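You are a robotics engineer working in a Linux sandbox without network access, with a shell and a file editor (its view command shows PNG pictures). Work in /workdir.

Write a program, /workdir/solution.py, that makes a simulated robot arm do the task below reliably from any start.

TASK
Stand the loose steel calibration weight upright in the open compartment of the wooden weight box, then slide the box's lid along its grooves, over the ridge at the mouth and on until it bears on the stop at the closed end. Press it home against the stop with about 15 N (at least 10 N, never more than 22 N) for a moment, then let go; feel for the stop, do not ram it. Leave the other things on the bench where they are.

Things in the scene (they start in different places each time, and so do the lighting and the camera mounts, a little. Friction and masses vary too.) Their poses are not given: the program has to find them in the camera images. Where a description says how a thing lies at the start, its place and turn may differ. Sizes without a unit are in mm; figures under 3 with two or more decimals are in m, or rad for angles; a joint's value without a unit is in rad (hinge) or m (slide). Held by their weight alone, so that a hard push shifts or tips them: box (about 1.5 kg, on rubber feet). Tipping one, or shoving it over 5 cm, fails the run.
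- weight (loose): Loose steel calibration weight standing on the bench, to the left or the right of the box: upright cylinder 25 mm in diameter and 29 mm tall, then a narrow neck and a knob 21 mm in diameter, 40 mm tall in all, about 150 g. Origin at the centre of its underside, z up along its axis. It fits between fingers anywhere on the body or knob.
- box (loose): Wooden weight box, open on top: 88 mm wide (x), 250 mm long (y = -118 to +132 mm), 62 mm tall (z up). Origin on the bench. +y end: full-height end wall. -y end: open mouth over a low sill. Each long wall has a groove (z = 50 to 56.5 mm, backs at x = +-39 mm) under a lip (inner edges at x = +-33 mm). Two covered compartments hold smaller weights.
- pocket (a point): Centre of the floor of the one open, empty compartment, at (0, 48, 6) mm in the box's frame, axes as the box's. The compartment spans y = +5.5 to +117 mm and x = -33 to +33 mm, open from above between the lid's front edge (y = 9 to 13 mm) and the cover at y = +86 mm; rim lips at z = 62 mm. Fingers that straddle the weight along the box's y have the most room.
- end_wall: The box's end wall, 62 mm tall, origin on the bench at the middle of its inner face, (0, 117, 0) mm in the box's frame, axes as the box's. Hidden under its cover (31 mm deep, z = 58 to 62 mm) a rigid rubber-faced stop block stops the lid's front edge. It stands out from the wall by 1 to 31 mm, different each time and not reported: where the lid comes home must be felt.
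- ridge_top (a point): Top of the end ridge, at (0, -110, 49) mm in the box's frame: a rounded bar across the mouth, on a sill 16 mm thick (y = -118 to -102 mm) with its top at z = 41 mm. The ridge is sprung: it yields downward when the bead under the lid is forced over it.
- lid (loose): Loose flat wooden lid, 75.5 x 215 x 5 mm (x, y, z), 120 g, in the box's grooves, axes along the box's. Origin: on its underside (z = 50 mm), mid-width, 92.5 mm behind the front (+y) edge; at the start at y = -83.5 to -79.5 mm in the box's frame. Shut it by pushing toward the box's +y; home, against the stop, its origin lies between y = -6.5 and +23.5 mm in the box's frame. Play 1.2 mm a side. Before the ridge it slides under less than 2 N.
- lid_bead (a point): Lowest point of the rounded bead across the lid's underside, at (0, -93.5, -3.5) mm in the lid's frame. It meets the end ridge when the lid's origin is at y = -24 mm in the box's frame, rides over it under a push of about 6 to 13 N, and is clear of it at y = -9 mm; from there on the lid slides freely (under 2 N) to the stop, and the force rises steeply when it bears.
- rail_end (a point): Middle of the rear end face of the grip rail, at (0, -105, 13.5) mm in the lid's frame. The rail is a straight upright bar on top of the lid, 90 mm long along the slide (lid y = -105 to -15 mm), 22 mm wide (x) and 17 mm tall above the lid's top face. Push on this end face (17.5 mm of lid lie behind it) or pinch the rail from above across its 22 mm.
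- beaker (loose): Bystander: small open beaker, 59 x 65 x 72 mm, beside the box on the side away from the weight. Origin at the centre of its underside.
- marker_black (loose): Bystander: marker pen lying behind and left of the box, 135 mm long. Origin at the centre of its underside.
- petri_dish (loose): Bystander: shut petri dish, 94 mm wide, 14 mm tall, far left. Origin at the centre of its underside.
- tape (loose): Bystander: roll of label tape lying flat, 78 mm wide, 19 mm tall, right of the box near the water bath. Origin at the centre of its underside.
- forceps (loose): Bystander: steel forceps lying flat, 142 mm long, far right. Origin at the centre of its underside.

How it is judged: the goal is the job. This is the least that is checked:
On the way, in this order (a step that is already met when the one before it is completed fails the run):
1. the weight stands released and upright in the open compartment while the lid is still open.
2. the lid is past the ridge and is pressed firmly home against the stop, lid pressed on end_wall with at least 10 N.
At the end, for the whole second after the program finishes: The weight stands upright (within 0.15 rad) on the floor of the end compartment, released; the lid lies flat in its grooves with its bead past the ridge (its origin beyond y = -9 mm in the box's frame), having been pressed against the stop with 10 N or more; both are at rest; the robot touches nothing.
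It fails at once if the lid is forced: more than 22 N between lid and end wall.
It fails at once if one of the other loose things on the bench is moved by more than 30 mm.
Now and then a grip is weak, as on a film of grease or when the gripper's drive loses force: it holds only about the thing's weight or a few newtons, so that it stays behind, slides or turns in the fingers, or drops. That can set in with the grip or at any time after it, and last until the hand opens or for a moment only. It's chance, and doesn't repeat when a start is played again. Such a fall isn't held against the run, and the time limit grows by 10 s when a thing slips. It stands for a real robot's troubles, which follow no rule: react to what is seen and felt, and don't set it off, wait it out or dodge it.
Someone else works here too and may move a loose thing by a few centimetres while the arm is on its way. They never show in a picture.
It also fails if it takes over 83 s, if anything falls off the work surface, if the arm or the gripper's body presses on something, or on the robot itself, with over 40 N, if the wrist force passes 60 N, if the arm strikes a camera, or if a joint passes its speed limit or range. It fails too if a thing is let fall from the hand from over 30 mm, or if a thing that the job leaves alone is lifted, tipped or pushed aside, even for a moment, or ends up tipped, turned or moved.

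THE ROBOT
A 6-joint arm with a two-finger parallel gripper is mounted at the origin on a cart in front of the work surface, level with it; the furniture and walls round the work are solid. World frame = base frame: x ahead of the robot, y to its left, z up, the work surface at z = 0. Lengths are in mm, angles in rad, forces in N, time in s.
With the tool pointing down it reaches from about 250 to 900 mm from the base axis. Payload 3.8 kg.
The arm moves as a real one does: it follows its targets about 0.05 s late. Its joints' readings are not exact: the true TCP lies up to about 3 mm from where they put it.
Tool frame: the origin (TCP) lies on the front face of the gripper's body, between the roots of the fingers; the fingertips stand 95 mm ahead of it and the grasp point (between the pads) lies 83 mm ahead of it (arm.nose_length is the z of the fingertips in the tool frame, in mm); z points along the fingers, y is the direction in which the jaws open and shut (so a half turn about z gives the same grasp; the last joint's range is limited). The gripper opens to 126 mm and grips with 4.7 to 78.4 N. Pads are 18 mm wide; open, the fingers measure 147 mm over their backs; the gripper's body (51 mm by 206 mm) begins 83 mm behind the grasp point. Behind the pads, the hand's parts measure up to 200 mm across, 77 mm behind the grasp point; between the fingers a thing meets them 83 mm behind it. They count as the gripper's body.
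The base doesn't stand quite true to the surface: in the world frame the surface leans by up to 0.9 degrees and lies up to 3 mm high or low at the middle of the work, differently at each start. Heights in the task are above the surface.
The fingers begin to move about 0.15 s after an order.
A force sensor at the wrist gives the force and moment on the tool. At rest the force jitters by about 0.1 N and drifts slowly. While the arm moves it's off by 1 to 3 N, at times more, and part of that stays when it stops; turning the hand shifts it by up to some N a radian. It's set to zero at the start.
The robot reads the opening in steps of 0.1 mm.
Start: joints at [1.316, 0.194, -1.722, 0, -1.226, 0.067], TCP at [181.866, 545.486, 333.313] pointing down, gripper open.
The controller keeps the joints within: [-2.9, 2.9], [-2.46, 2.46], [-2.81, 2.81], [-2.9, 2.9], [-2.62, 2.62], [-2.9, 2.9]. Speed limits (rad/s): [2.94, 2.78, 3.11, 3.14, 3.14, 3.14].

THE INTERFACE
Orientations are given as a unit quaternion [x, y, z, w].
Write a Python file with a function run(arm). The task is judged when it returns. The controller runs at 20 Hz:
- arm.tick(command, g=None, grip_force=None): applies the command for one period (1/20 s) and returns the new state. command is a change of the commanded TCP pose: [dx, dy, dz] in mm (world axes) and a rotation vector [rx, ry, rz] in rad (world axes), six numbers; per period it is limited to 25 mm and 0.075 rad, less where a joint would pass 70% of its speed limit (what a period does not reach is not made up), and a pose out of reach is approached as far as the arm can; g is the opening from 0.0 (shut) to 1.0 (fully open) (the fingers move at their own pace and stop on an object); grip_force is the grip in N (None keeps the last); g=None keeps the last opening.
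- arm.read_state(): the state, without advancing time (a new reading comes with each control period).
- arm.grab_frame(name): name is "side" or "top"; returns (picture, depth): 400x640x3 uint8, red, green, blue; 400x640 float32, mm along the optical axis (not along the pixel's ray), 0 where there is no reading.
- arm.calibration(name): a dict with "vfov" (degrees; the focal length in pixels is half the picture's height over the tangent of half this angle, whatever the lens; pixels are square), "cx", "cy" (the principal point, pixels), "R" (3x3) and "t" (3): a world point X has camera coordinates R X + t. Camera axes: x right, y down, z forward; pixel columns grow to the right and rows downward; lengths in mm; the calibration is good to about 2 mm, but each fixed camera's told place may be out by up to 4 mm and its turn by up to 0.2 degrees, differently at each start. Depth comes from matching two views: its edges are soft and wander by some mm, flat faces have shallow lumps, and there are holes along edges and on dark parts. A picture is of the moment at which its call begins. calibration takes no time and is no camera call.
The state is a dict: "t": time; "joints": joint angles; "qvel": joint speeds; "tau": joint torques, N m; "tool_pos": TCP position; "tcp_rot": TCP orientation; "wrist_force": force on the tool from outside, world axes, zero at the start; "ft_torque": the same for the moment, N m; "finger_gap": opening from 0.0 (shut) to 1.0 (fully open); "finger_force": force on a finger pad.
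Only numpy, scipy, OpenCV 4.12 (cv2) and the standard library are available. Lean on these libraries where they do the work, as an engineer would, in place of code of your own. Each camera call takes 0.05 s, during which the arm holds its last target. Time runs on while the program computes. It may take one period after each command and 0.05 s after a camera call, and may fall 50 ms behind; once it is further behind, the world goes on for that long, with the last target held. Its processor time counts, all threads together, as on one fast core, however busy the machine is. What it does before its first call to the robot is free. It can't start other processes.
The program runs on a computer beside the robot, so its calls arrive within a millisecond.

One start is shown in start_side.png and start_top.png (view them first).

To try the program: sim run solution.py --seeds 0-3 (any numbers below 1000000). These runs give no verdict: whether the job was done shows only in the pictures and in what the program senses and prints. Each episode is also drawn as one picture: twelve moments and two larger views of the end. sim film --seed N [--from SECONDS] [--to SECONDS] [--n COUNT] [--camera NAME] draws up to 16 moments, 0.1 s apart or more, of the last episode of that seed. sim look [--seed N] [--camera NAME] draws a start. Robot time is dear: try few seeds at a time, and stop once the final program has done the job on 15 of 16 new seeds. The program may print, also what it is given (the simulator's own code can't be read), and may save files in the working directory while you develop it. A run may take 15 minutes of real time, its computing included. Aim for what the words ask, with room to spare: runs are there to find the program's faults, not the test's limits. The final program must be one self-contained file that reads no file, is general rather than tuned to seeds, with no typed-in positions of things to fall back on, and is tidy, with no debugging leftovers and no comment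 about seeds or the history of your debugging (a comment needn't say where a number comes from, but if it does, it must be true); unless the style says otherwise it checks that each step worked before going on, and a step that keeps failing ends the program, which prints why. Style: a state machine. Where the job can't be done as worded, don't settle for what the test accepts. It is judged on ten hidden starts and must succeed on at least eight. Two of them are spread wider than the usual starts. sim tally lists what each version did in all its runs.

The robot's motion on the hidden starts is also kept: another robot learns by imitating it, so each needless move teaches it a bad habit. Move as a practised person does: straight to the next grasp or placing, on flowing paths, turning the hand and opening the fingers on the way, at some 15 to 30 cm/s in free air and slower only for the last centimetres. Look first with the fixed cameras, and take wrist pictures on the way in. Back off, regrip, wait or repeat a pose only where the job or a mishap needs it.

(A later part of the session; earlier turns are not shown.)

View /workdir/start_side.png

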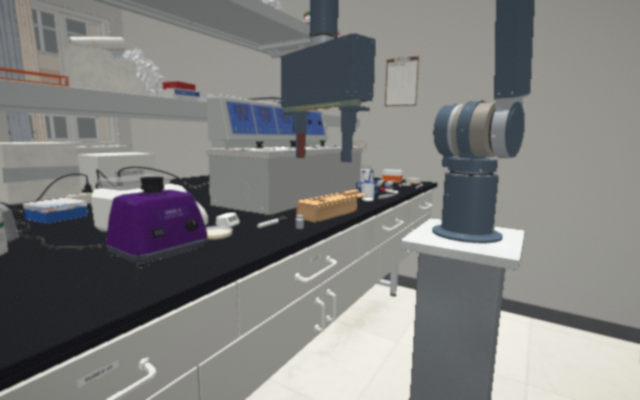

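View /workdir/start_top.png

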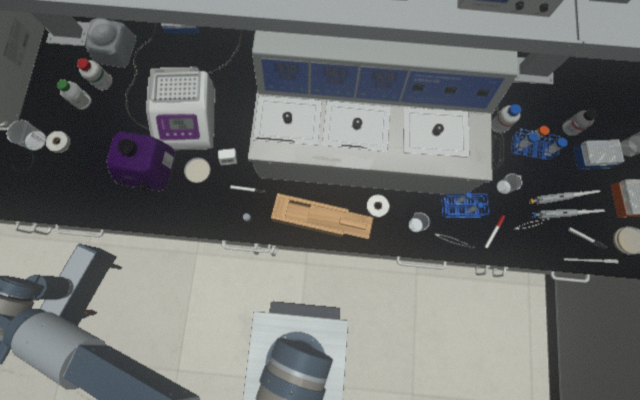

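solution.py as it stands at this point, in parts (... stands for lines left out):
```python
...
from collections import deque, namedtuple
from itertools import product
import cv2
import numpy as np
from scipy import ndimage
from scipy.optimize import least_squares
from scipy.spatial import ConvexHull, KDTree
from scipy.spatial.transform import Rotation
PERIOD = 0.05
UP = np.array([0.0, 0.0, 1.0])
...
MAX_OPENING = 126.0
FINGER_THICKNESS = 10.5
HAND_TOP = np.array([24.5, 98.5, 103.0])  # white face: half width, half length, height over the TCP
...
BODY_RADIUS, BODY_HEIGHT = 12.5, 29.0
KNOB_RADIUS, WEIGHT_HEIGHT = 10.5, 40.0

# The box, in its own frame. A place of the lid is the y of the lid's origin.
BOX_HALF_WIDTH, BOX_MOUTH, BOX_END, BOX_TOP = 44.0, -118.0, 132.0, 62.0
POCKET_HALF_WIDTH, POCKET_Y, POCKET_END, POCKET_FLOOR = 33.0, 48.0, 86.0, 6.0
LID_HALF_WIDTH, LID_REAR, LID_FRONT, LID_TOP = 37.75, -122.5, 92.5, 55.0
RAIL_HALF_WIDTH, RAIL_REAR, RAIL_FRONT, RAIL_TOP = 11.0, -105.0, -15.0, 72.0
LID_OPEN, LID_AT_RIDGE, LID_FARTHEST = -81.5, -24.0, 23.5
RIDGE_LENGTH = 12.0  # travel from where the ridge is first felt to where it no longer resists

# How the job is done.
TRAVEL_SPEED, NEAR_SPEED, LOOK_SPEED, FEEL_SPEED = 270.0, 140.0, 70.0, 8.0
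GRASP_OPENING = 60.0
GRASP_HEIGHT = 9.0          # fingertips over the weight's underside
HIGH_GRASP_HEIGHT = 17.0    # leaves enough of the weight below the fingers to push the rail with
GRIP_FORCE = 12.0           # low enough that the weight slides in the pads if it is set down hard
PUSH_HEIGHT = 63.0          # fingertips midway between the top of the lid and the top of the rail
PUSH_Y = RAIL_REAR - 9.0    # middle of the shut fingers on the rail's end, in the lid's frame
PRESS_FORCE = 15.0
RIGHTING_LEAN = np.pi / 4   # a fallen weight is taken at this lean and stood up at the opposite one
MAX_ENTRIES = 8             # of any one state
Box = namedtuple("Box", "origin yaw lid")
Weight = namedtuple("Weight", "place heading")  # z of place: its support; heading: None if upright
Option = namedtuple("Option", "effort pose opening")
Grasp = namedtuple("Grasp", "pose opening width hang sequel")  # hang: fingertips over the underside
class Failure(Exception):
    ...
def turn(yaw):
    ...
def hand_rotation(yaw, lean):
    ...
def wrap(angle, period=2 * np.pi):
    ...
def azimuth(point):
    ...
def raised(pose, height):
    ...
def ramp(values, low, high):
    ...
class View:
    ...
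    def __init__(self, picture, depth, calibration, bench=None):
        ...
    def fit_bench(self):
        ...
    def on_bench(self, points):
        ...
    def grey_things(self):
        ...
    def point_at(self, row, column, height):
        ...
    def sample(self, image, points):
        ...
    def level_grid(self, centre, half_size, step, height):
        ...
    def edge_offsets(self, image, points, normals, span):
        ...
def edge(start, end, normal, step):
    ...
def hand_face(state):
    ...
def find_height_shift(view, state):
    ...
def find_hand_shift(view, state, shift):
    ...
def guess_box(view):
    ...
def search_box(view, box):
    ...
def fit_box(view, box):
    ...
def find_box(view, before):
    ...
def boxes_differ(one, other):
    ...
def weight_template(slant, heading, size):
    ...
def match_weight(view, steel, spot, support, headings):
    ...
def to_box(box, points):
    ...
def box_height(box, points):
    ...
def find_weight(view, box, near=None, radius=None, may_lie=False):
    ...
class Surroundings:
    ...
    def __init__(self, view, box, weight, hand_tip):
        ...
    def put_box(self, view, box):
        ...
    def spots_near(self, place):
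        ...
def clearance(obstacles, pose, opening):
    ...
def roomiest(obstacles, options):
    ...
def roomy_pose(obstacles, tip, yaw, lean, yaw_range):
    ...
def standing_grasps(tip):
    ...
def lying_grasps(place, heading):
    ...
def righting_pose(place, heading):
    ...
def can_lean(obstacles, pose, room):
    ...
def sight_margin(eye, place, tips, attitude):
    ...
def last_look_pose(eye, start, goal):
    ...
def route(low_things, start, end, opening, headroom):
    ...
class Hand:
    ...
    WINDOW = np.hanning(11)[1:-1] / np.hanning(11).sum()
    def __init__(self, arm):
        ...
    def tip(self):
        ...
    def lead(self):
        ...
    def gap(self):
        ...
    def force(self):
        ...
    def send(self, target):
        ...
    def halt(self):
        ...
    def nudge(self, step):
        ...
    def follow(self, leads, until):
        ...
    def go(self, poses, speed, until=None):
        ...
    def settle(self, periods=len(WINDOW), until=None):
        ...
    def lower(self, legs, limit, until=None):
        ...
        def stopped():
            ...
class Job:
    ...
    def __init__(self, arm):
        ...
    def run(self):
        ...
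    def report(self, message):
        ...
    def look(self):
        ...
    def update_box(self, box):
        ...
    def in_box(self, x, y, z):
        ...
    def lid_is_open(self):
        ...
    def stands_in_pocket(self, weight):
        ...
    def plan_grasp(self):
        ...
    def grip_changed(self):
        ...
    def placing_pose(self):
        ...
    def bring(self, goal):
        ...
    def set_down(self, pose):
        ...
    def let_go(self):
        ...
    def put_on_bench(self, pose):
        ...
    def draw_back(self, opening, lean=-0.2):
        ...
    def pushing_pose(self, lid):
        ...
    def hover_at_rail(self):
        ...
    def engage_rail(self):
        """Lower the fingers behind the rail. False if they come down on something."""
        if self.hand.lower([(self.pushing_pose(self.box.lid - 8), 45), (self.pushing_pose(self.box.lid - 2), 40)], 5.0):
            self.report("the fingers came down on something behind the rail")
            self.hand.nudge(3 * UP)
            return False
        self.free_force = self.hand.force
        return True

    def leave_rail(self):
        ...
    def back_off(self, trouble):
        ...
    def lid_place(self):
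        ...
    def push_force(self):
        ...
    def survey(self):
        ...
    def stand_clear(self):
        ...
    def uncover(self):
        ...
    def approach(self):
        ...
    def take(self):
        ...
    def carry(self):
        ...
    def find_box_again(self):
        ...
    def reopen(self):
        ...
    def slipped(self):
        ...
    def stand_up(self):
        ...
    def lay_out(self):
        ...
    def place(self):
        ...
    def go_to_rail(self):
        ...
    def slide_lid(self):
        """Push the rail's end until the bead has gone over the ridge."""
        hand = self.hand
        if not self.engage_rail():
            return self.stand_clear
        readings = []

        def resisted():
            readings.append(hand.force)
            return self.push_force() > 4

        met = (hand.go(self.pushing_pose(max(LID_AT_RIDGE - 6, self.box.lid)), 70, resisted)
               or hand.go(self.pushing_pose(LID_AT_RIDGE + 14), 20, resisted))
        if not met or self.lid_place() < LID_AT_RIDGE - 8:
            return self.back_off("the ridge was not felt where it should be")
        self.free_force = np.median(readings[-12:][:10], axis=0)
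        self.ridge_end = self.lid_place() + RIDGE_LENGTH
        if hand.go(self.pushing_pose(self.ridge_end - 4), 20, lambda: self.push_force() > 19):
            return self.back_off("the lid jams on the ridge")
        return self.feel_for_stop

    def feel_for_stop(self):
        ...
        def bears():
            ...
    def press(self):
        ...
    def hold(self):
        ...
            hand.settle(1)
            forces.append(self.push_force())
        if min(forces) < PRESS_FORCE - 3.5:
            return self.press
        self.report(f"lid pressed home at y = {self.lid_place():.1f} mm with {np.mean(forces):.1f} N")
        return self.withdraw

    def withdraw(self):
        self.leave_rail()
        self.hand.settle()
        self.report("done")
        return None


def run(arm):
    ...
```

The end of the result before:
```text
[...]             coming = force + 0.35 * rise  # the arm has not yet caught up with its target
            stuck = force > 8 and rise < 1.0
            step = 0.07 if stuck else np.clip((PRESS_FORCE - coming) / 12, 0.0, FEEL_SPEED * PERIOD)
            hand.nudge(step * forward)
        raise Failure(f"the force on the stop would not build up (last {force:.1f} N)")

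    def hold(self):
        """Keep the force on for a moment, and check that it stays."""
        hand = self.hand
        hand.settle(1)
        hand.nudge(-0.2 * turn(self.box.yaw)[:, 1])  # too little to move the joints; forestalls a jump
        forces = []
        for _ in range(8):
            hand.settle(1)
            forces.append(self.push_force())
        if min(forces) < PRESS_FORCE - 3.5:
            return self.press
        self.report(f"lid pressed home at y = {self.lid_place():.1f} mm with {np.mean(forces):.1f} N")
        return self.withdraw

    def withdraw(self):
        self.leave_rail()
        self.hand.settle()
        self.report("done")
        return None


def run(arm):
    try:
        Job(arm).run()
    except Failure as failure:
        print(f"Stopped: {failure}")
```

```bash
cd /workdir; python3 - <<'E'
s=open('solution.py').read()
def rep(a,b,n=1):
    global s
    assert s.count(a)==n,(a,s.count(a))
    s=s.replace(a,b)
rep('''        if self.hand.lower([(self.pushing_pose(self.box.lid - 8), 45), (self.pushing_pose(self.box.lid - 2), 40)], 5.0):
''','''        legs = [(self.pushing_pose(self.box.lid - gap), 45) for gap in (8, 2)]
        if self.hand.lower(legs, 5.0):
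''')
rep("self.ridge_end = self.lid_place() + RIDGE_LENGTH","self.ridge_end = min(self.lid_place() + RIDGE_LENGTH, LID_NEAREST - 1)")
rep("LID_OPEN, LID_AT_RIDGE, LID_FARTHEST = -81.5, -24.0, 23.5","LID_OPEN, LID_AT_RIDGE = -81.5, -24.0\nLID_NEAREST, LID_FARTHEST = -6.5, 23.5  # the range in which the stop lies")
rep('''    def withdraw(self):
''','''    def withdraw(self):
        """Let go of the lid and lift the hand clear."""
''')
open('solution.py','w').write(s)
E
sed -n '1,/^class Hand/p' solution.py
```

```text
"""Stand the calibration weight in the weight box, slide the lid shut and press it home.

Things are found in the top camera. The white top face of the hand, seen in the same pictures,
gives the shift between the camera's world and the robot's. Contacts are made by feel.
Lengths are in mm, angles in rad, forces in N.
"""
from collections import deque, namedtuple
from itertools import product

import cv2
import numpy as np
from scipy import ndimage
from scipy.optimize import least_squares
from scipy.spatial import ConvexHull, KDTree
from scipy.spatial.transform import Rotation

PERIOD = 0.05
UP = np.array([0.0, 0.0, 1.0])

# The hand.
MAX_OPENING = 126.0
FINGER_THICKNESS = 10.5
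HAND_TOP = np.array([24.5, 98.5, 103.0])  # white face: half width, half length, height over the TCP

# The weight.
BODY_RADIUS, BODY_HEIGHT = 12.5, 29.0
KNOB_RADIUS, WEIGHT_HEIGHT = 10.5, 40.0

# The box, in its own frame. A place of the lid is the y of the lid's origin.
BOX_HALF_WIDTH, BOX_MOUTH, BOX_END, BOX_TOP = 44.0, -118.0, 132.0, 62.0
POCKET_HALF_WIDTH, POCKET_Y, POCKET_END, POCKET_FLOOR = 33.0, 48.0, 86.0, 6.0
LID_HALF_WIDTH, LID_REAR, LID_FRONT, LID_TOP = 37.75, -122.5, 92.5, 55.0
RAIL_HALF_WIDTH, RAIL_REAR, RAIL_FRONT, RAIL_TOP = 11.0, -105.0, -15.0, 72.0
LID_OPEN, LID_AT_RIDGE = -81.5, -24.0
LID_NEAREST, LID_FARTHEST = -6.5, 23.5  # the range in which the stop lies
RIDGE_LENGTH = 12.0  # travel from where the ridge is first felt to where it no longer resists

# How the job is done.
TRAVEL_SPEED, NEAR_SPEED, LOOK_SPEED, FEEL_SPEED = 270.0, 140.0, 70.0, 8.0
GRASP_OPENING = 60.0
GRASP_HEIGHT = 9.0          # fingertips over the weight's underside
HIGH_GRASP_HEIGHT = 17.0    # leaves enough of the weight below the fingers to push the rail with
GRIP_FORCE = 12.0           # low enough that the weight slides in the pads if it is set down hard
PUSH_HEIGHT = 63.0          # fingertips midway between the top of the lid and the top of the rail
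PUSH_Y = RAIL_REAR - 9.0    # middle of the shut fingers on the rail's end, in the lid's frame
PRESS_FORCE = 15.0
RIGHTING_LEAN = np.pi / 4   # a fallen weight is taken at this lean and stood up at the opposite one
MAX_ENTRIES = 8             # of any one state

Box = namedtuple("Box", "origin yaw lid")
Weight = namedtuple("Weight", "place heading")  # z of place: its support; heading: None if upright
Option = namedtuple("Option", "effort pose opening")
Grasp = namedtuple("Grasp", "pose opening width hang sequel")  # hang: fingertips over the underside


class Failure(Exception):
    """A step cannot be done; the message says why."""


def turn(yaw):
    c, s = np.cos(yaw), np.sin(yaw)
    return np.array([[c, -s, 0.0], [s, c, 0.0], [0.0, 0.0, 1.0]])


def hand_rotation(yaw, lean):
    """Fingers down, jaws along y, then leant about the jaws' axis and turned about the vertical."""
    return Rotation.from_euler("xyz", [np.pi, lean, yaw])


def wrap(angle, period=2 * np.pi):
    return (angle + period / 2) % period - period / 2


def azimuth(point):
    return np.arctan2(point[1], point[0])


def raised(pose, height):
    return pose + [0, 0, height, 0, 0]


def ramp(values, low, high):
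    return np.clip((values - low) / (high - low), 0.0, 1.0)


# ---------------------------------------------------------------------------------- seeing

class View:
    """One picture of the top camera, with a world point for each pixel."""

    def __init__(self, picture, depth, calibration, bench=None):
        self.rotation, self.offset = np.array(calibration["R"]), np.array(calibration["t"])
        self.eye = -self.rotation.T @ self.offset
        self.focal = depth.shape[0] / 2 / np.tan(np.radians(calibration["vfov"]) / 2)
        self.centre = np.array([calibration["cx"], calibration["cy"]])
        self.depth = depth
        self.red, self.green, self.blue = cv2.split(picture.astype(np.float32))
        self.wood = self.red - self.blue
        rows, columns = np.indices(depth.shape, dtype=np.float32)
        local = cv2.merge([(columns - float(self.centre[0])) / float(self.focal) * depth,
                           (rows - float(self.centre[1])) / float(self.focal) * depth, depth])
        self.points = cv2.transform(local, np.c_[self.rotation.T, self.eye])
        self.valid = depth > 0
        self.bench = self.fit_bench() if bench is None else bench
        self.height = cv2.transform(self.points, np.array([[-self.bench[0], -self.bench[1], 1.0,
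                                                            -self.bench[2]]]))
        self.height[~self.valid] = np.nan
        self.hidden = cv2.dilate((self.height > 125).astype(np.float32), np.ones((7, 7)))

    def fit_bench(self):
        """The bench as z = a x + b y + c."""
        x, y, z = cv2.split(self.points)
        level = self.valid & (np.abs(z) < 22) & (x > 300) & (np.hypot(x, y) < 950)
        level &= cv2.erode((self.valid <= level).astype(np.uint8), np.ones((5, 5))) > 0
        terms, z = np.c_[x[level], y[level], np.ones(level.sum())], z[level]
        keep = np.ones(len(z), bool)
        for _ in range(5):
            plane = np.linalg.lstsq(terms[keep], z[keep], rcond=None)[0]
            error = z - terms @ plane
            keep = np.abs(error) < 2.2 * error[keep].std()
        return plane

    def on_bench(self, points):
        """World points for points whose z is a height over the bench."""
        points = np.array(points, float)
        points[..., 2] += points[..., :2] @ self.bench[:2] + self.bench[2]
        return points

    def grey_things(self):
        """0 to 1 for each pixel: how clearly it is colourless and brighter than the bench round it."""
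        brightest = cv2.max(cv2.max(self.red, self.green), self.blue)
        dimmest = cv2.min(cv2.min(self.red, self.green), self.blue)
        backdrop = cv2.morphologyEx(cv2.blur(brightest, (3, 3)), cv2.MORPH_OPEN, np.ones((41, 41)))
        colour = (brightest - dimmest) / (brightest + 25)
        grey = ramp(brightest - backdrop, 15, 55) * ramp(colour, 0.3, 0.14)
        return (grey * ~(self.height > 125)).astype(np.float32)

    def point_at(self, row, column, height):
        """The point of a pixel's ray that lies at a given height over the bench."""
        ray = np.r_[([column, row] - self.centre) / self.focal, 1.0] @ self.rotation
        normal = np.r_[-self.bench[:2], 1.0]
        return self.eye + ray * (height + self.bench[2] - normal @ self.eye) / (normal @ ray)

    def sample(self, image, points):
        """The image's values where a two-dimensional array of world points appears."""
        local = points @ self.rotation.T + self.offset
        pixels = local[..., :2] / local[..., 2:] * self.focal + self.centre
        return cv2.remap(image, pixels.astype(np.float32), None, cv2.INTER_LINEAR)

    def level_grid(self, centre, half_size, step, height):
        """World points of a level grid (rows along x, columns along y) about a place."""
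        x, y = (c + step * np.arange(-round(h / step), round(h / step) + 1)
                for c, h in zip(centre, half_size))
        x, y = np.meshgrid(x, y, indexing="ij")
        return self.on_bench(np.stack([x, y, np.full_like(x, height)], -1))

    def edge_offsets(self, image, points, normals, span):
        """How far along each normal the image falls most steeply, and that slope per mm."""
        along = np.arange(-span, span + 0.25, 0.5)
        profiles = self.sample(image, points[:, None] + along[:, None] * normals[:, None])
        fall = -2 * ndimage.gaussian_filter1d(profiles, 2, axis=1, order=1, mode="nearest")
        slope, peak = fall.max(1), along[fall.argmax(1)]
        share = np.clip(fall - 0.4 * slope[:, None], 0, None) * (np.abs(along - peak[:, None]) < 4)
        return share @ along / (share.sum(1) + 1e-9), slope


def edge(start, end, normal, step):
    """Rows of (point, outward normal) along a straight edge."""
    count = int(np.linalg.norm(np.subtract(end, start)) / step) + 1
    return np.c_[np.linspace(start, end, count), np.tile(normal, (count, 1))]


def hand_face(state):
    """Centre and axes of the hand's white top face, by the robot's readings."""
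    axes = Rotation.from_quat(state["tcp_rot"]).as_matrix()
    return state["tool_pos"] - HAND_TOP[2] * axes[:, 2], axes


def find_height_shift(view, state):
    """How much higher the hand is seen than the robot puts it; None if too little of it shows."""
    centre, axes = hand_face(state)
    x, y = np.meshgrid(np.arange(-13, 14, 2.0), np.r_[-88:-40:2.0, 42:90:2.0])
    face = centre + np.stack([x, y, 0 * x], -1) @ axes.T
    nearer = face @ view.rotation[2] + view.offset[2] - view.sample(view.depth, face)
    shown = (np.abs(nearer) < 16) & (view.sample(view.red, face) > 95)
    ray = view.eye - centre
    return np.median(nearer[shown]) * ray[2] / -(ray @ view.rotation[2]) if shown.sum() >= 120 else None


def find_hand_shift(view, state, shift):
    """Correct `shift`, along and across the hand, by those edges of its white face that show."""
    centre, axes = hand_face(state)
    width, length, _ = HAND_TOP
    x, y = np.meshgrid(np.arange(-14, 15, 4.0), np.r_[-88:-70:3.0, 73:90:3.0])
    face = centre + shift + np.stack([x, y, 0 * x], -1) @ axes.T
    white = np.percentile(view.sample(view.red, face), 80)
    long_sides = [np.vstack([edge((s * width, e * 56, 0), (s * width, e * 92, 0), (s, 0, 0), 3)
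                             for e in (-1, 1)]) for s in (-1, 1)]
    ends = [edge((-16, e * length, 0), (16, e * length, 0), (0, e, 0), 3) for e in (-1, 1)]
    for axis, rims in enumerate((long_sides, ends)):
        estimates = []
        for rim in rims:
            points, normals = centre + shift + rim[:, :3] @ axes.T, rim[:, 3:] @ axes.T
            offsets, slopes = view.edge_offsets(view.red, points, normals, 12)
            inside = view.sample(view.red, (points + (offsets - 6)[:, None] * normals)[None])[0]
            offsets = offsets[(slopes > 0.055 * white) & (np.abs(inside / white - 1) < 0.1)]
            agreeing = np.abs(offsets[:, None] - offsets) < 1.0
            if agreeing.sum(1).max(initial=0) >= 7:
                estimates.append(offsets[agreeing[agreeing.sum(1).argmax()]].mean() * rim[0, 3 + axis])
        if white > 95 and estimates and np.ptp(estimates) < 4:
            shift = shift + np.mean(estimates) * axes[:, axis]
    return shift


def guess_box(view):
    """A rough pose from the largest wood-coloured patch; the sunken pocket marks the closed end."""
    wood = (view.wood > 0.25 * view.red) & (view.wood > 25) & (view.green > 0.6 * view.red)
    wood &= ~(np.abs(view.height - 45) > 70)
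    labels, count = ndimage.label(wood)
    if count == 0:
        return None
    patch = labels == 1 + np.bincount(labels.ravel())[1:].argmax()
    top = view.points[patch & (view.height > 40)][:, :2]
    pocket = view.points[ndimage.binary_erosion(patch, iterations=3) & (view.height < 30)][:, :2]
    if len(top) < 500 or len(pocket) < 30:
        return None
    middle = top.mean(0)
    axis = np.linalg.svd(top - middle, full_matrices=False)[2][0]
    axis *= np.sign((pocket.mean(0) - middle) @ axis)
    origin = middle + axis * (np.percentile((top - middle) @ axis, 99.5) - BOX_END)
    return Box(np.r_[origin, 0.0], np.arctan2(-axis[0], axis[1]), LID_OPEN)


def search_box(view, box):
    """The pose within some centimetres of `box` whose outline best covers the wood in sight."""
    step = 3.0
    grid = view.level_grid(box.origin[:2], (280, 280), step, LID_TOP)
    evidence = (2 * ramp(view.sample(view.wood, grid), 20, 50) - 1) * (1 - view.sample(view.hidden, grid))
    reach = np.arange(-72, 73) * step
    x, y = np.meshgrid(reach, reach, indexing="ij")
    best = (-np.inf, box)
    for yaw in box.yaw + np.arange(-0.36, 0.37, 0.04):
        across, along = x * np.cos(yaw) + y * np.sin(yaw), y * np.cos(yaw) - x * np.sin(yaw)
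        half_width = np.where(along > BOX_MOUTH, BOX_HALF_WIDTH, LID_HALF_WIDTH)
        outline = (np.abs(across) < half_width) & (along < BOX_END) & (along > box.lid + LID_REAR)
        scores = cv2.matchTemplate(evidence.astype(np.float32), outline.astype(np.float32), cv2.TM_CCORR)
        _, score, _, (column, row) = cv2.minMaxLoc(scores)
        if score > best[0]:
            best = (score, Box(np.r_[grid[row + 72, column + 72, :2], 0.0], yaw, box.lid))
    return best[1]


def fit_box(view, box):
    """Refine a pose on the edges of box and lid; None unless those in sight match and fix it."""
    lid_before = box.lid
    for span in (11, 6):
        rear = box.lid + LID_REAR
        rim = [edge((-36, BOX_END, BOX_TOP), (36, BOX_END, BOX_TOP), (0, 1, 0), 4),
               edge((-30, rear, LID_TOP), (30, rear, LID_TOP), (0, -1, 0), 4)]
        for side in (-1, 1):
            x = side * BOX_HALF_WIDTH
            rim.append(edge((x, BOX_MOUTH + 8, BOX_TOP), (x, BOX_END - 8, BOX_TOP), (side, 0, 0), 6))
            x = side * LID_HALF_WIDTH
            rim.append(edge((x, rear + 7, LID_TOP), (x, BOX_MOUTH - 12, LID_TOP), (side, 0, 0), 6))
        rim = np.vstack(rim)
        axes = turn(box.yaw)
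        points, normals = view.on_bench(box.origin + rim[:, :3] @ axes.T), rim[:, 3:] @ axes.T
        offsets, slopes = view.edge_offsets(view.wood, points, normals, span)
        offsets -= 0.8  # blur makes the wood look wider than it is
        # Where a wall faces the camera, its top edge cannot be told from its foot.
        sight = view.eye - points
        walled = (rim[:, 2] == BOX_TOP) & ((sight * normals).sum(1) > 0.05 * sight[:, 2])
        shown = (view.sample(view.hidden, points[None])[0] == 0) & ~walled
        good = shown & (slopes > 3)
        terms = np.c_[normals[:, :2], rim[:, 0] * rim[:, 4] - rim[:, 1] * rim[:, 3], np.minimum(rim[:, 4], 0)]
        change = least_squares(
            lambda c: np.r_[terms[good] @ c - offsets[good], 0.5 * (box.lid + c[3] - lid_before)],
            np.zeros(4), jac=lambda c: np.vstack([terms[good], [0, 0, 0, 0.5]]),
            loss="soft_l1", x_scale=[1, 1, 0.01, 1]).x
        box = Box(box.origin + [change[0], change[1], 0], box.yaw + change[2], box.lid + change[3])
    good &= np.abs(terms @ change - offsets) < 2.5
    sides, ends = good & (rim[:, 3] != 0), good & (rim[:, 4] != 0)
    if good.sum() < 0.75 * shown.sum() or ends.sum() < 5 or sides.sum() < 15 or np.ptp(rim[sides, 1]) < 60:
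        return None
    return box


def find_box(view, before):
    """The box's pose, starting from where it was last seen; None if it cannot be made out."""
    if before is None:
        guess = guess_box(view)
        return guess and fit_box(view, guess)
    return fit_box(view, before) or fit_box(view, search_box(view, before))


def boxes_differ(one, other):
    """Whether two poses differ by more than a partly hidden view can account for."""
    return (np.linalg.norm(one.origin - other.origin) > 3 or abs(one.yaw - other.yaw) > 0.02
            or abs(one.lid - other.lid) > 3)


def weight_template(slant, heading, size):
    """The weight's silhouette at 1 mm a pixel, centred on the middle of its axis."""
    axis = UP if heading is None else turn(heading)[:, 0]
    first = turn(heading or 0.0)[:, 1]
    angles = np.linspace(0, 2 * np.pi, 24, endpoint=False)[:, None]
    circle = np.cos(angles) * first + np.sin(angles) * np.cross(axis, first)
    image = np.zeros((2 * size + 1, 2 * size + 1), np.uint8)
    for radius, low, high in ((BODY_RADIUS, 0, BODY_HEIGHT), (6.0, BODY_HEIGHT, 33.0),
                              (KNOB_RADIUS, 33.0, WEIGHT_HEIGHT)):
        points = np.vstack([radius * circle + (h - WEIGHT_HEIGHT / 2) * axis for h in (low, high)])
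        flat = (points[:, :2] + points[:, 2:] * slant)[:, ::-1] + size
        cv2.fillConvexPoly(image, cv2.convexHull(np.round(16 * flat).astype(np.int32)), 255, cv2.LINE_8, 4)
    return cv2.GaussianBlur(image.astype(np.float32) / 255, (0, 0), 1.6)


def match_weight(view, steel, spot, support, headings):
    """The best of the given attitudes for a weight near `spot`: (correlation, Weight)."""
    size, slack = 27, 8
    slant = (spot[:2] - view.eye[:2]) / (view.eye[2] - spot[2])
    best = (0.0, None)
    for heading in headings:
        middle_height = support + (WEIGHT_HEIGHT / 2 if heading is None else BODY_RADIUS)
        centre = spot[:2] + slant * (spot[2] - view.on_bench([*spot[:2], middle_height])[2])
        grid = view.level_grid(centre, (size + slack, size + slack), 1.0, middle_height)
        scores = cv2.matchTemplate(view.sample(steel, grid), weight_template(slant, heading, size),
                                   cv2.TM_CCOEFF_NORMED)
        _, score, _, (column, row) = cv2.minMaxLoc(scores)
        if score > best[0]:
            middle = grid[row + size, column + size]
            best = (score, Weight(np.r_[middle[:2], support], heading))
    return best


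def to_box(box, points):
    return (points - box.origin) @ turn(box.yaw)


def box_height(box, points):
    """The height of the box's and lid's upper surface under each point; 0 beside them."""
    local = to_box(box, points)
    x, y = np.abs(local[..., 0]), local[..., 1]
    along_lid = y - box.lid
    walls = (x < BOX_HALF_WIDTH) & (y > BOX_MOUTH) & (y < BOX_END)
    return np.select(
        [(x < RAIL_HALF_WIDTH) & (along_lid > RAIL_REAR) & (along_lid < RAIL_FRONT),
         walls & ((x > POCKET_HALF_WIDTH) | (y > POCKET_END)),
         (x < LID_HALF_WIDTH) & (along_lid > LID_REAR) & (along_lid < LID_FRONT),
         walls],
        [RAIL_TOP, BOX_TOP, LID_TOP, POCKET_FLOOR], 0.0)


def find_weight(view, box, near=None, radius=None, may_lie=False):
    """The small grey raised thing of the weight's outline; None if there is none in clear sight."""
    grey = view.grey_things()
    contrast = cv2.GaussianBlur(grey, (0, 0), 2.0) - cv2.GaussianBlur(grey, (0, 0), 7.0)
    peaks = (contrast > 0.3) & (contrast == cv2.dilate(contrast, np.ones((7, 7))))
    lying = list(np.arange(-np.pi, np.pi, np.pi / 18)) if may_lie else []
    best = (0.86, None)
    for row, column in zip(*np.nonzero(peaks)):
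        spot = view.point_at(row, column, LID_TOP)
        if spot[0] < 300 or np.hypot(*spot[:2]) > 850:
            continue
        if near is not None and np.linalg.norm(spot[:2] - near[:2]) > radius:
            continue
        around = view.height[max(row - 7, 0):row + 8, max(column - 7, 0):column + 8]
        heights = around[5:-5, 5:-5]
        if np.sum(heights > 125) > 5 or np.sum(around < -40) > 30:  # on the arm, or off the bench
            continue
        heights = heights[heights < 125]
        # Depth on so small a thing is often missing, so it serves only to rule things out.
        top = np.percentile(heights, 80) if len(heights) >= 12 else np.nan
        support = float(box_height(box, spot))
        if support >= LID_TOP and top < LID_TOP + 5:
            support = float(box_height(box, view.point_at(row, column, 20)))
        if top < support + 12 or top > support + 55:
            continue
        spot = view.point_at(row, column, support + WEIGHT_HEIGHT / 2)
        # At the pocket's edge a fallen weight can be half hidden and look as short as an upright one.
        at_edge = support == POCKET_FLOOR and np.hypot(*(to_box(box, spot)[:2] - [0, POCKET_Y])) > 12
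        upright = [] if at_edge and top < support + 27 else [None]
        best = max(best, match_weight(view, grey, spot, support, upright + lying), key=lambda b: b[0])
    return best[1]


class Surroundings:
    """What stands on the bench, as points, leaving out the weight and the arm."""

    def __init__(self, view, box, weight, hand_tip):
        flat = (view.grey_things() > 0.9) & (view.height > -6) & (view.height < 14)  # too low for depth
        standing = (view.height >= 14) & (view.height < 330)
        points = np.r_[view.points[standing], view.on_bench(view.points[flat] * [1, 1, 0] + 14 * UP)]
        points = points[(points[:, 0] > 330) & (np.hypot(points[:, 0], points[:, 1]) < 950)]
        unwanted = (np.linalg.norm(points[:, :2] - hand_tip[:2], axis=1) < 130) & (points[:, 2] > 85)
        unwanted &= points[:, 0] < hand_tip[0] + 80
        if weight is not None:
            unwanted |= (np.linalg.norm(points[:, :2] - weight.place[:2], axis=1)
                         < (27 if weight.heading is None else 32))
        # The box's own shape is known better than depth shows it.
        x, y, z = to_box(box, points).T
        unwanted |= ((np.abs(x) < BOX_HALF_WIDTH + 10) & (y > box.lid + LID_REAR - 12)
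                     & (y < BOX_END + 12) & (z < 90))
        self.others = points[~unwanted]
        self.tall = self.others[self.others[:, 2] > 90]
        walls, low = self.others[self.others[:, 2] > 130], self.others[self.others[:, 2] < 100]
        from_wall = KDTree(walls[:, :2]).query(low[:, :2], distance_upper_bound=25)[0]
        self.low_others = low[np.isinf(from_wall)]  # the foot of a wall is not to be stepped over
        self.points = self.low = None
        self.put_box(view, box)
        taken = cv2.medianBlur((flat | (np.abs(view.height) > 12)).astype(np.uint8), 3)
        room = cv2.distanceTransform(1 - taken, cv2.DIST_L2, 3) * view.depth / view.focal
        spots = view.points[::5, ::5][room[::5, ::5] > 50] * [1, 1, 0]
        reach = np.hypot(spots[:, 0], spots[:, 1])
        self.free_spots = view.on_bench(spots[(spots[:, 0] > 330) & (reach < 680)])

    def put_box(self, view, box):
        x, y = np.meshgrid(np.arange(-43.5, 44, 3.0), np.arange(BOX_END - 0.5, box.lid + LID_REAR, -3.0))
        surface = box.origin + np.c_[x.ravel(), y.ravel(), np.zeros(x.size)] @ turn(box.yaw).T
        surface[:, 2] = box_height(box, surface)
        surface = view.on_bench(surface[surface[:, 2] > POCKET_FLOOR])
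        self.points, self.low = np.r_[self.others, surface], np.r_[self.low_others, surface]

    def spots_near(self, place):
        """Clear places on the bench, the nearest first."""
        return self.free_spots[np.argsort(np.linalg.norm(self.free_spots[:, :2] - place[:2], axis=1))]


# ---------------------------------------------------------------------------------- planning

def clearance(obstacles, pose, opening):
    """Distance from the hand at pose (x, y, z, yaw, lean) to the obstacle points."""
    reach = 135 + 450 * abs(np.sin(pose[4]))
    obstacles = obstacles[(np.abs(obstacles[:, :2] - pose[:2]) < reach).all(1)]
    if len(obstacles) < 5:
        return np.inf
    local = (obstacles - pose[:3]) @ hand_rotation(*pose[3:]).as_matrix()
    local = np.abs(local * [1, 1, 0]) - local * UP
    finger = opening / 2 + FINGER_THICKNESS
    distance = np.inf
    for half_x, half_y, low, high in ((12, finger, 0, 45), (15, finger, 45, 85), (26, 103, 85, 200),
                                      (32, 32, 200, 315), (85, 85, 315, 480)):
        outside = np.abs(local - [0, 0, (low + high) / 2]) - [half_x, half_y, (high - low) / 2]
        signed = np.linalg.norm(np.maximum(outside, 0), axis=1) + np.minimum(outside.max(1), 0)
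        distance = np.minimum(distance, signed)
    return np.partition(distance, 4)[4]  # stray points don't count


def roomiest(obstacles, options):
    """The option that best trades its effort against room for the hand, and that room."""
    best = (np.inf, None, -np.inf)
    for option in sorted(options, key=lambda o: o.effort):
        if option.effort >= best[0]:
            break
        room = clearance(obstacles, option.pose, option.opening)
        cost = option.effort + max(0.0, 14 - room) + 3 * max(0.0, 4 - room)
        if cost < best[0]:
            best = (cost, option, room)
    return best[1:]


def roomy_pose(obstacles, tip, yaw, lean, yaw_range):
    """The pose at `tip`, turned from `yaw` no further than it takes to leave the hand's body room."""
    changes = np.arange(-yaw_range, yaw_range + 0.01, 0.1)
    return roomiest(obstacles, [Option(5 * abs(c), np.r_[tip, yaw + c, lean], 0.0) for c in changes])[0].pose


def standing_grasps(tip):
    """Ways to take an upright weight with the fingertips about `tip`."""
    return [Option(5 * abs(yaw) + 20 * abs(lean) + (GRASP_OPENING - opening) / 4,
                   np.r_[tip - 10 * np.tan(lean) * turn(yaw)[:, 0], yaw, lean], opening)
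            for yaw in np.arange(-1.65, 1.66, 0.15) for lean in (0.0, -0.12, -0.24)
            for opening in (GRASP_OPENING, 42.0) if lean == 0 or abs(yaw) < 0.8]


def lying_grasps(place, heading):
    """Ways to take a fallen weight from above: (option, its width) across the body or end to end."""
    across = azimuth(place) + wrap(heading - azimuth(place), np.pi)
    endwise = azimuth(place) + wrap(heading + np.pi / 2 - azimuth(place), np.pi)
    body = place - 4 * turn(heading)[:, 0]
    grasps = []
    for yaw, middle, width in ((across, body, 2 * BODY_RADIUS), (endwise, place, WEIGHT_HEIGHT)):
        for change, height, (spare, aside) in product((0.0, -0.2, 0.2), (5.0, 10.0),
                                                      ((24, 0), (10, 0), (10, -4), (10, 4))):
            tip = middle + aside * turn(yaw)[:, 1] + height * UP
            effort = 15 * abs(change) + (height - 5) * 1.2 + (24 - spare) / 4 + abs(aside) / 2
            grasps.append((Option(effort, np.r_[tip, yaw + change, 0.0], width + spare), width))
    return grasps


def righting_pose(place, heading):
    """The pose for taking a fallen weight with the hand leaning over its knob."""
    yaw = azimuth(place) + wrap(heading - azimuth(place), np.pi)
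    return np.r_[place - 7 * turn(heading)[:, 0] + 11 * UP, yaw, RIGHTING_LEAN * np.cos(yaw - heading)]


def can_lean(obstacles, pose, room):
    """Whether there is room for a steeply leaning hand, and the wrist stays away from straight."""
    towards_base = -np.sign(pose[4]) * np.cos(pose[3] - azimuth(pose))
    return towards_base < 0.35 and clearance(obstacles, pose, 50.0) > room


def sight_margin(eye, place, tips, attitude):
    """For each position of the fingertips, how far the arm's image stays clear of `place`."""
    axes = hand_rotation(*attitude).as_matrix()
    back, across = -axes[:, 2], axes[:, 1]
    wrist = tips + 355 * back
    outward = wrist * [1, 1, 0] / np.linalg.norm(wrist[:, :2], axis=1, keepdims=True)
    left = np.cross(UP, outward)
    balls = [(tips + h * back + s * across, 30) for h in (95, 145, 195) for s in (-85, -45, 0, 45, 85)]
    balls += [(tips + h * back, 32) for h in (240, 290)]
    balls += [(wrist + s * left, 42) for s in (-5, 20, 45, 70, 95, 110)]
    balls += [(wrist + 45 * left + s * (0.85 * UP - outward), 44) for s in (40, 80, 120, 160, 220, 280)]
    margins = []
    for centre, radius in balls:
        scale = (eye[2] - place[2]) / (eye[2] - centre[:, 2:])
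        image = eye[:2] + (centre[:, :2] - eye[:2]) * scale
        margins.append(np.linalg.norm(image - place[:2], axis=1) - scale[:, 0] * radius)
    return np.min(margins, axis=0)


def last_look_pose(eye, start, goal):
    """A pose on the way to `goal`, and as near it as may be, from which the arm leaves it in sight."""
    x, y = np.meshgrid(np.arange(-200, -20, 10.0), np.arange(-150, 200, 10.0))
    tips = goal[:3] + np.c_[x.ravel(), y.ravel(), np.full(x.size, 55.0)]
    lengths = np.linalg.norm(tips - start[:3], axis=1) + 2.5 * np.linalg.norm(tips - goal[:3], axis=1)
    options = []
    for lean in (0.0, -0.13, -0.26):
        hiding = np.clip(55 - sight_margin(eye, goal[:3], tips, (goal[3], lean)), 0, None)
        costs = lengths + 20 * hiding + 170 * abs(lean - goal[4])
        options.append((costs.min(), np.r_[tips[costs.argmin()], goal[3], lean]))
    return min(options, key=lambda option: option[0])[1]


def route(low_things, start, end, opening, headroom):
    """Poses on the straight line from start to end, drawn taut over the low things on the way."""
    shares = np.linspace(0, 1, 25)
    poses = start + shares[:, None] * (end - start)
    reach = np.array([30.0, opening / 2 + FINGER_THICKNESS + 10])
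    for pose in poses:
        local = (low_things[:, :2] - pose[:2]) @ turn(pose[3])[:2, :2]
        below = np.sort(low_things[(np.abs(local) < reach).all(1), 2])
        if len(below) > 6:
            pose[2] = max(pose[2], below[-6] + headroom)
    hull = ConvexHull(np.r_[np.c_[shares, poses[:, 2]], [[0, -1000], [1, -1000]]])
    return poses[np.sort(hull.vertices[hull.vertices < len(poses)])]


# ---------------------------------------------------------------------------------- moving

class Hand:
```

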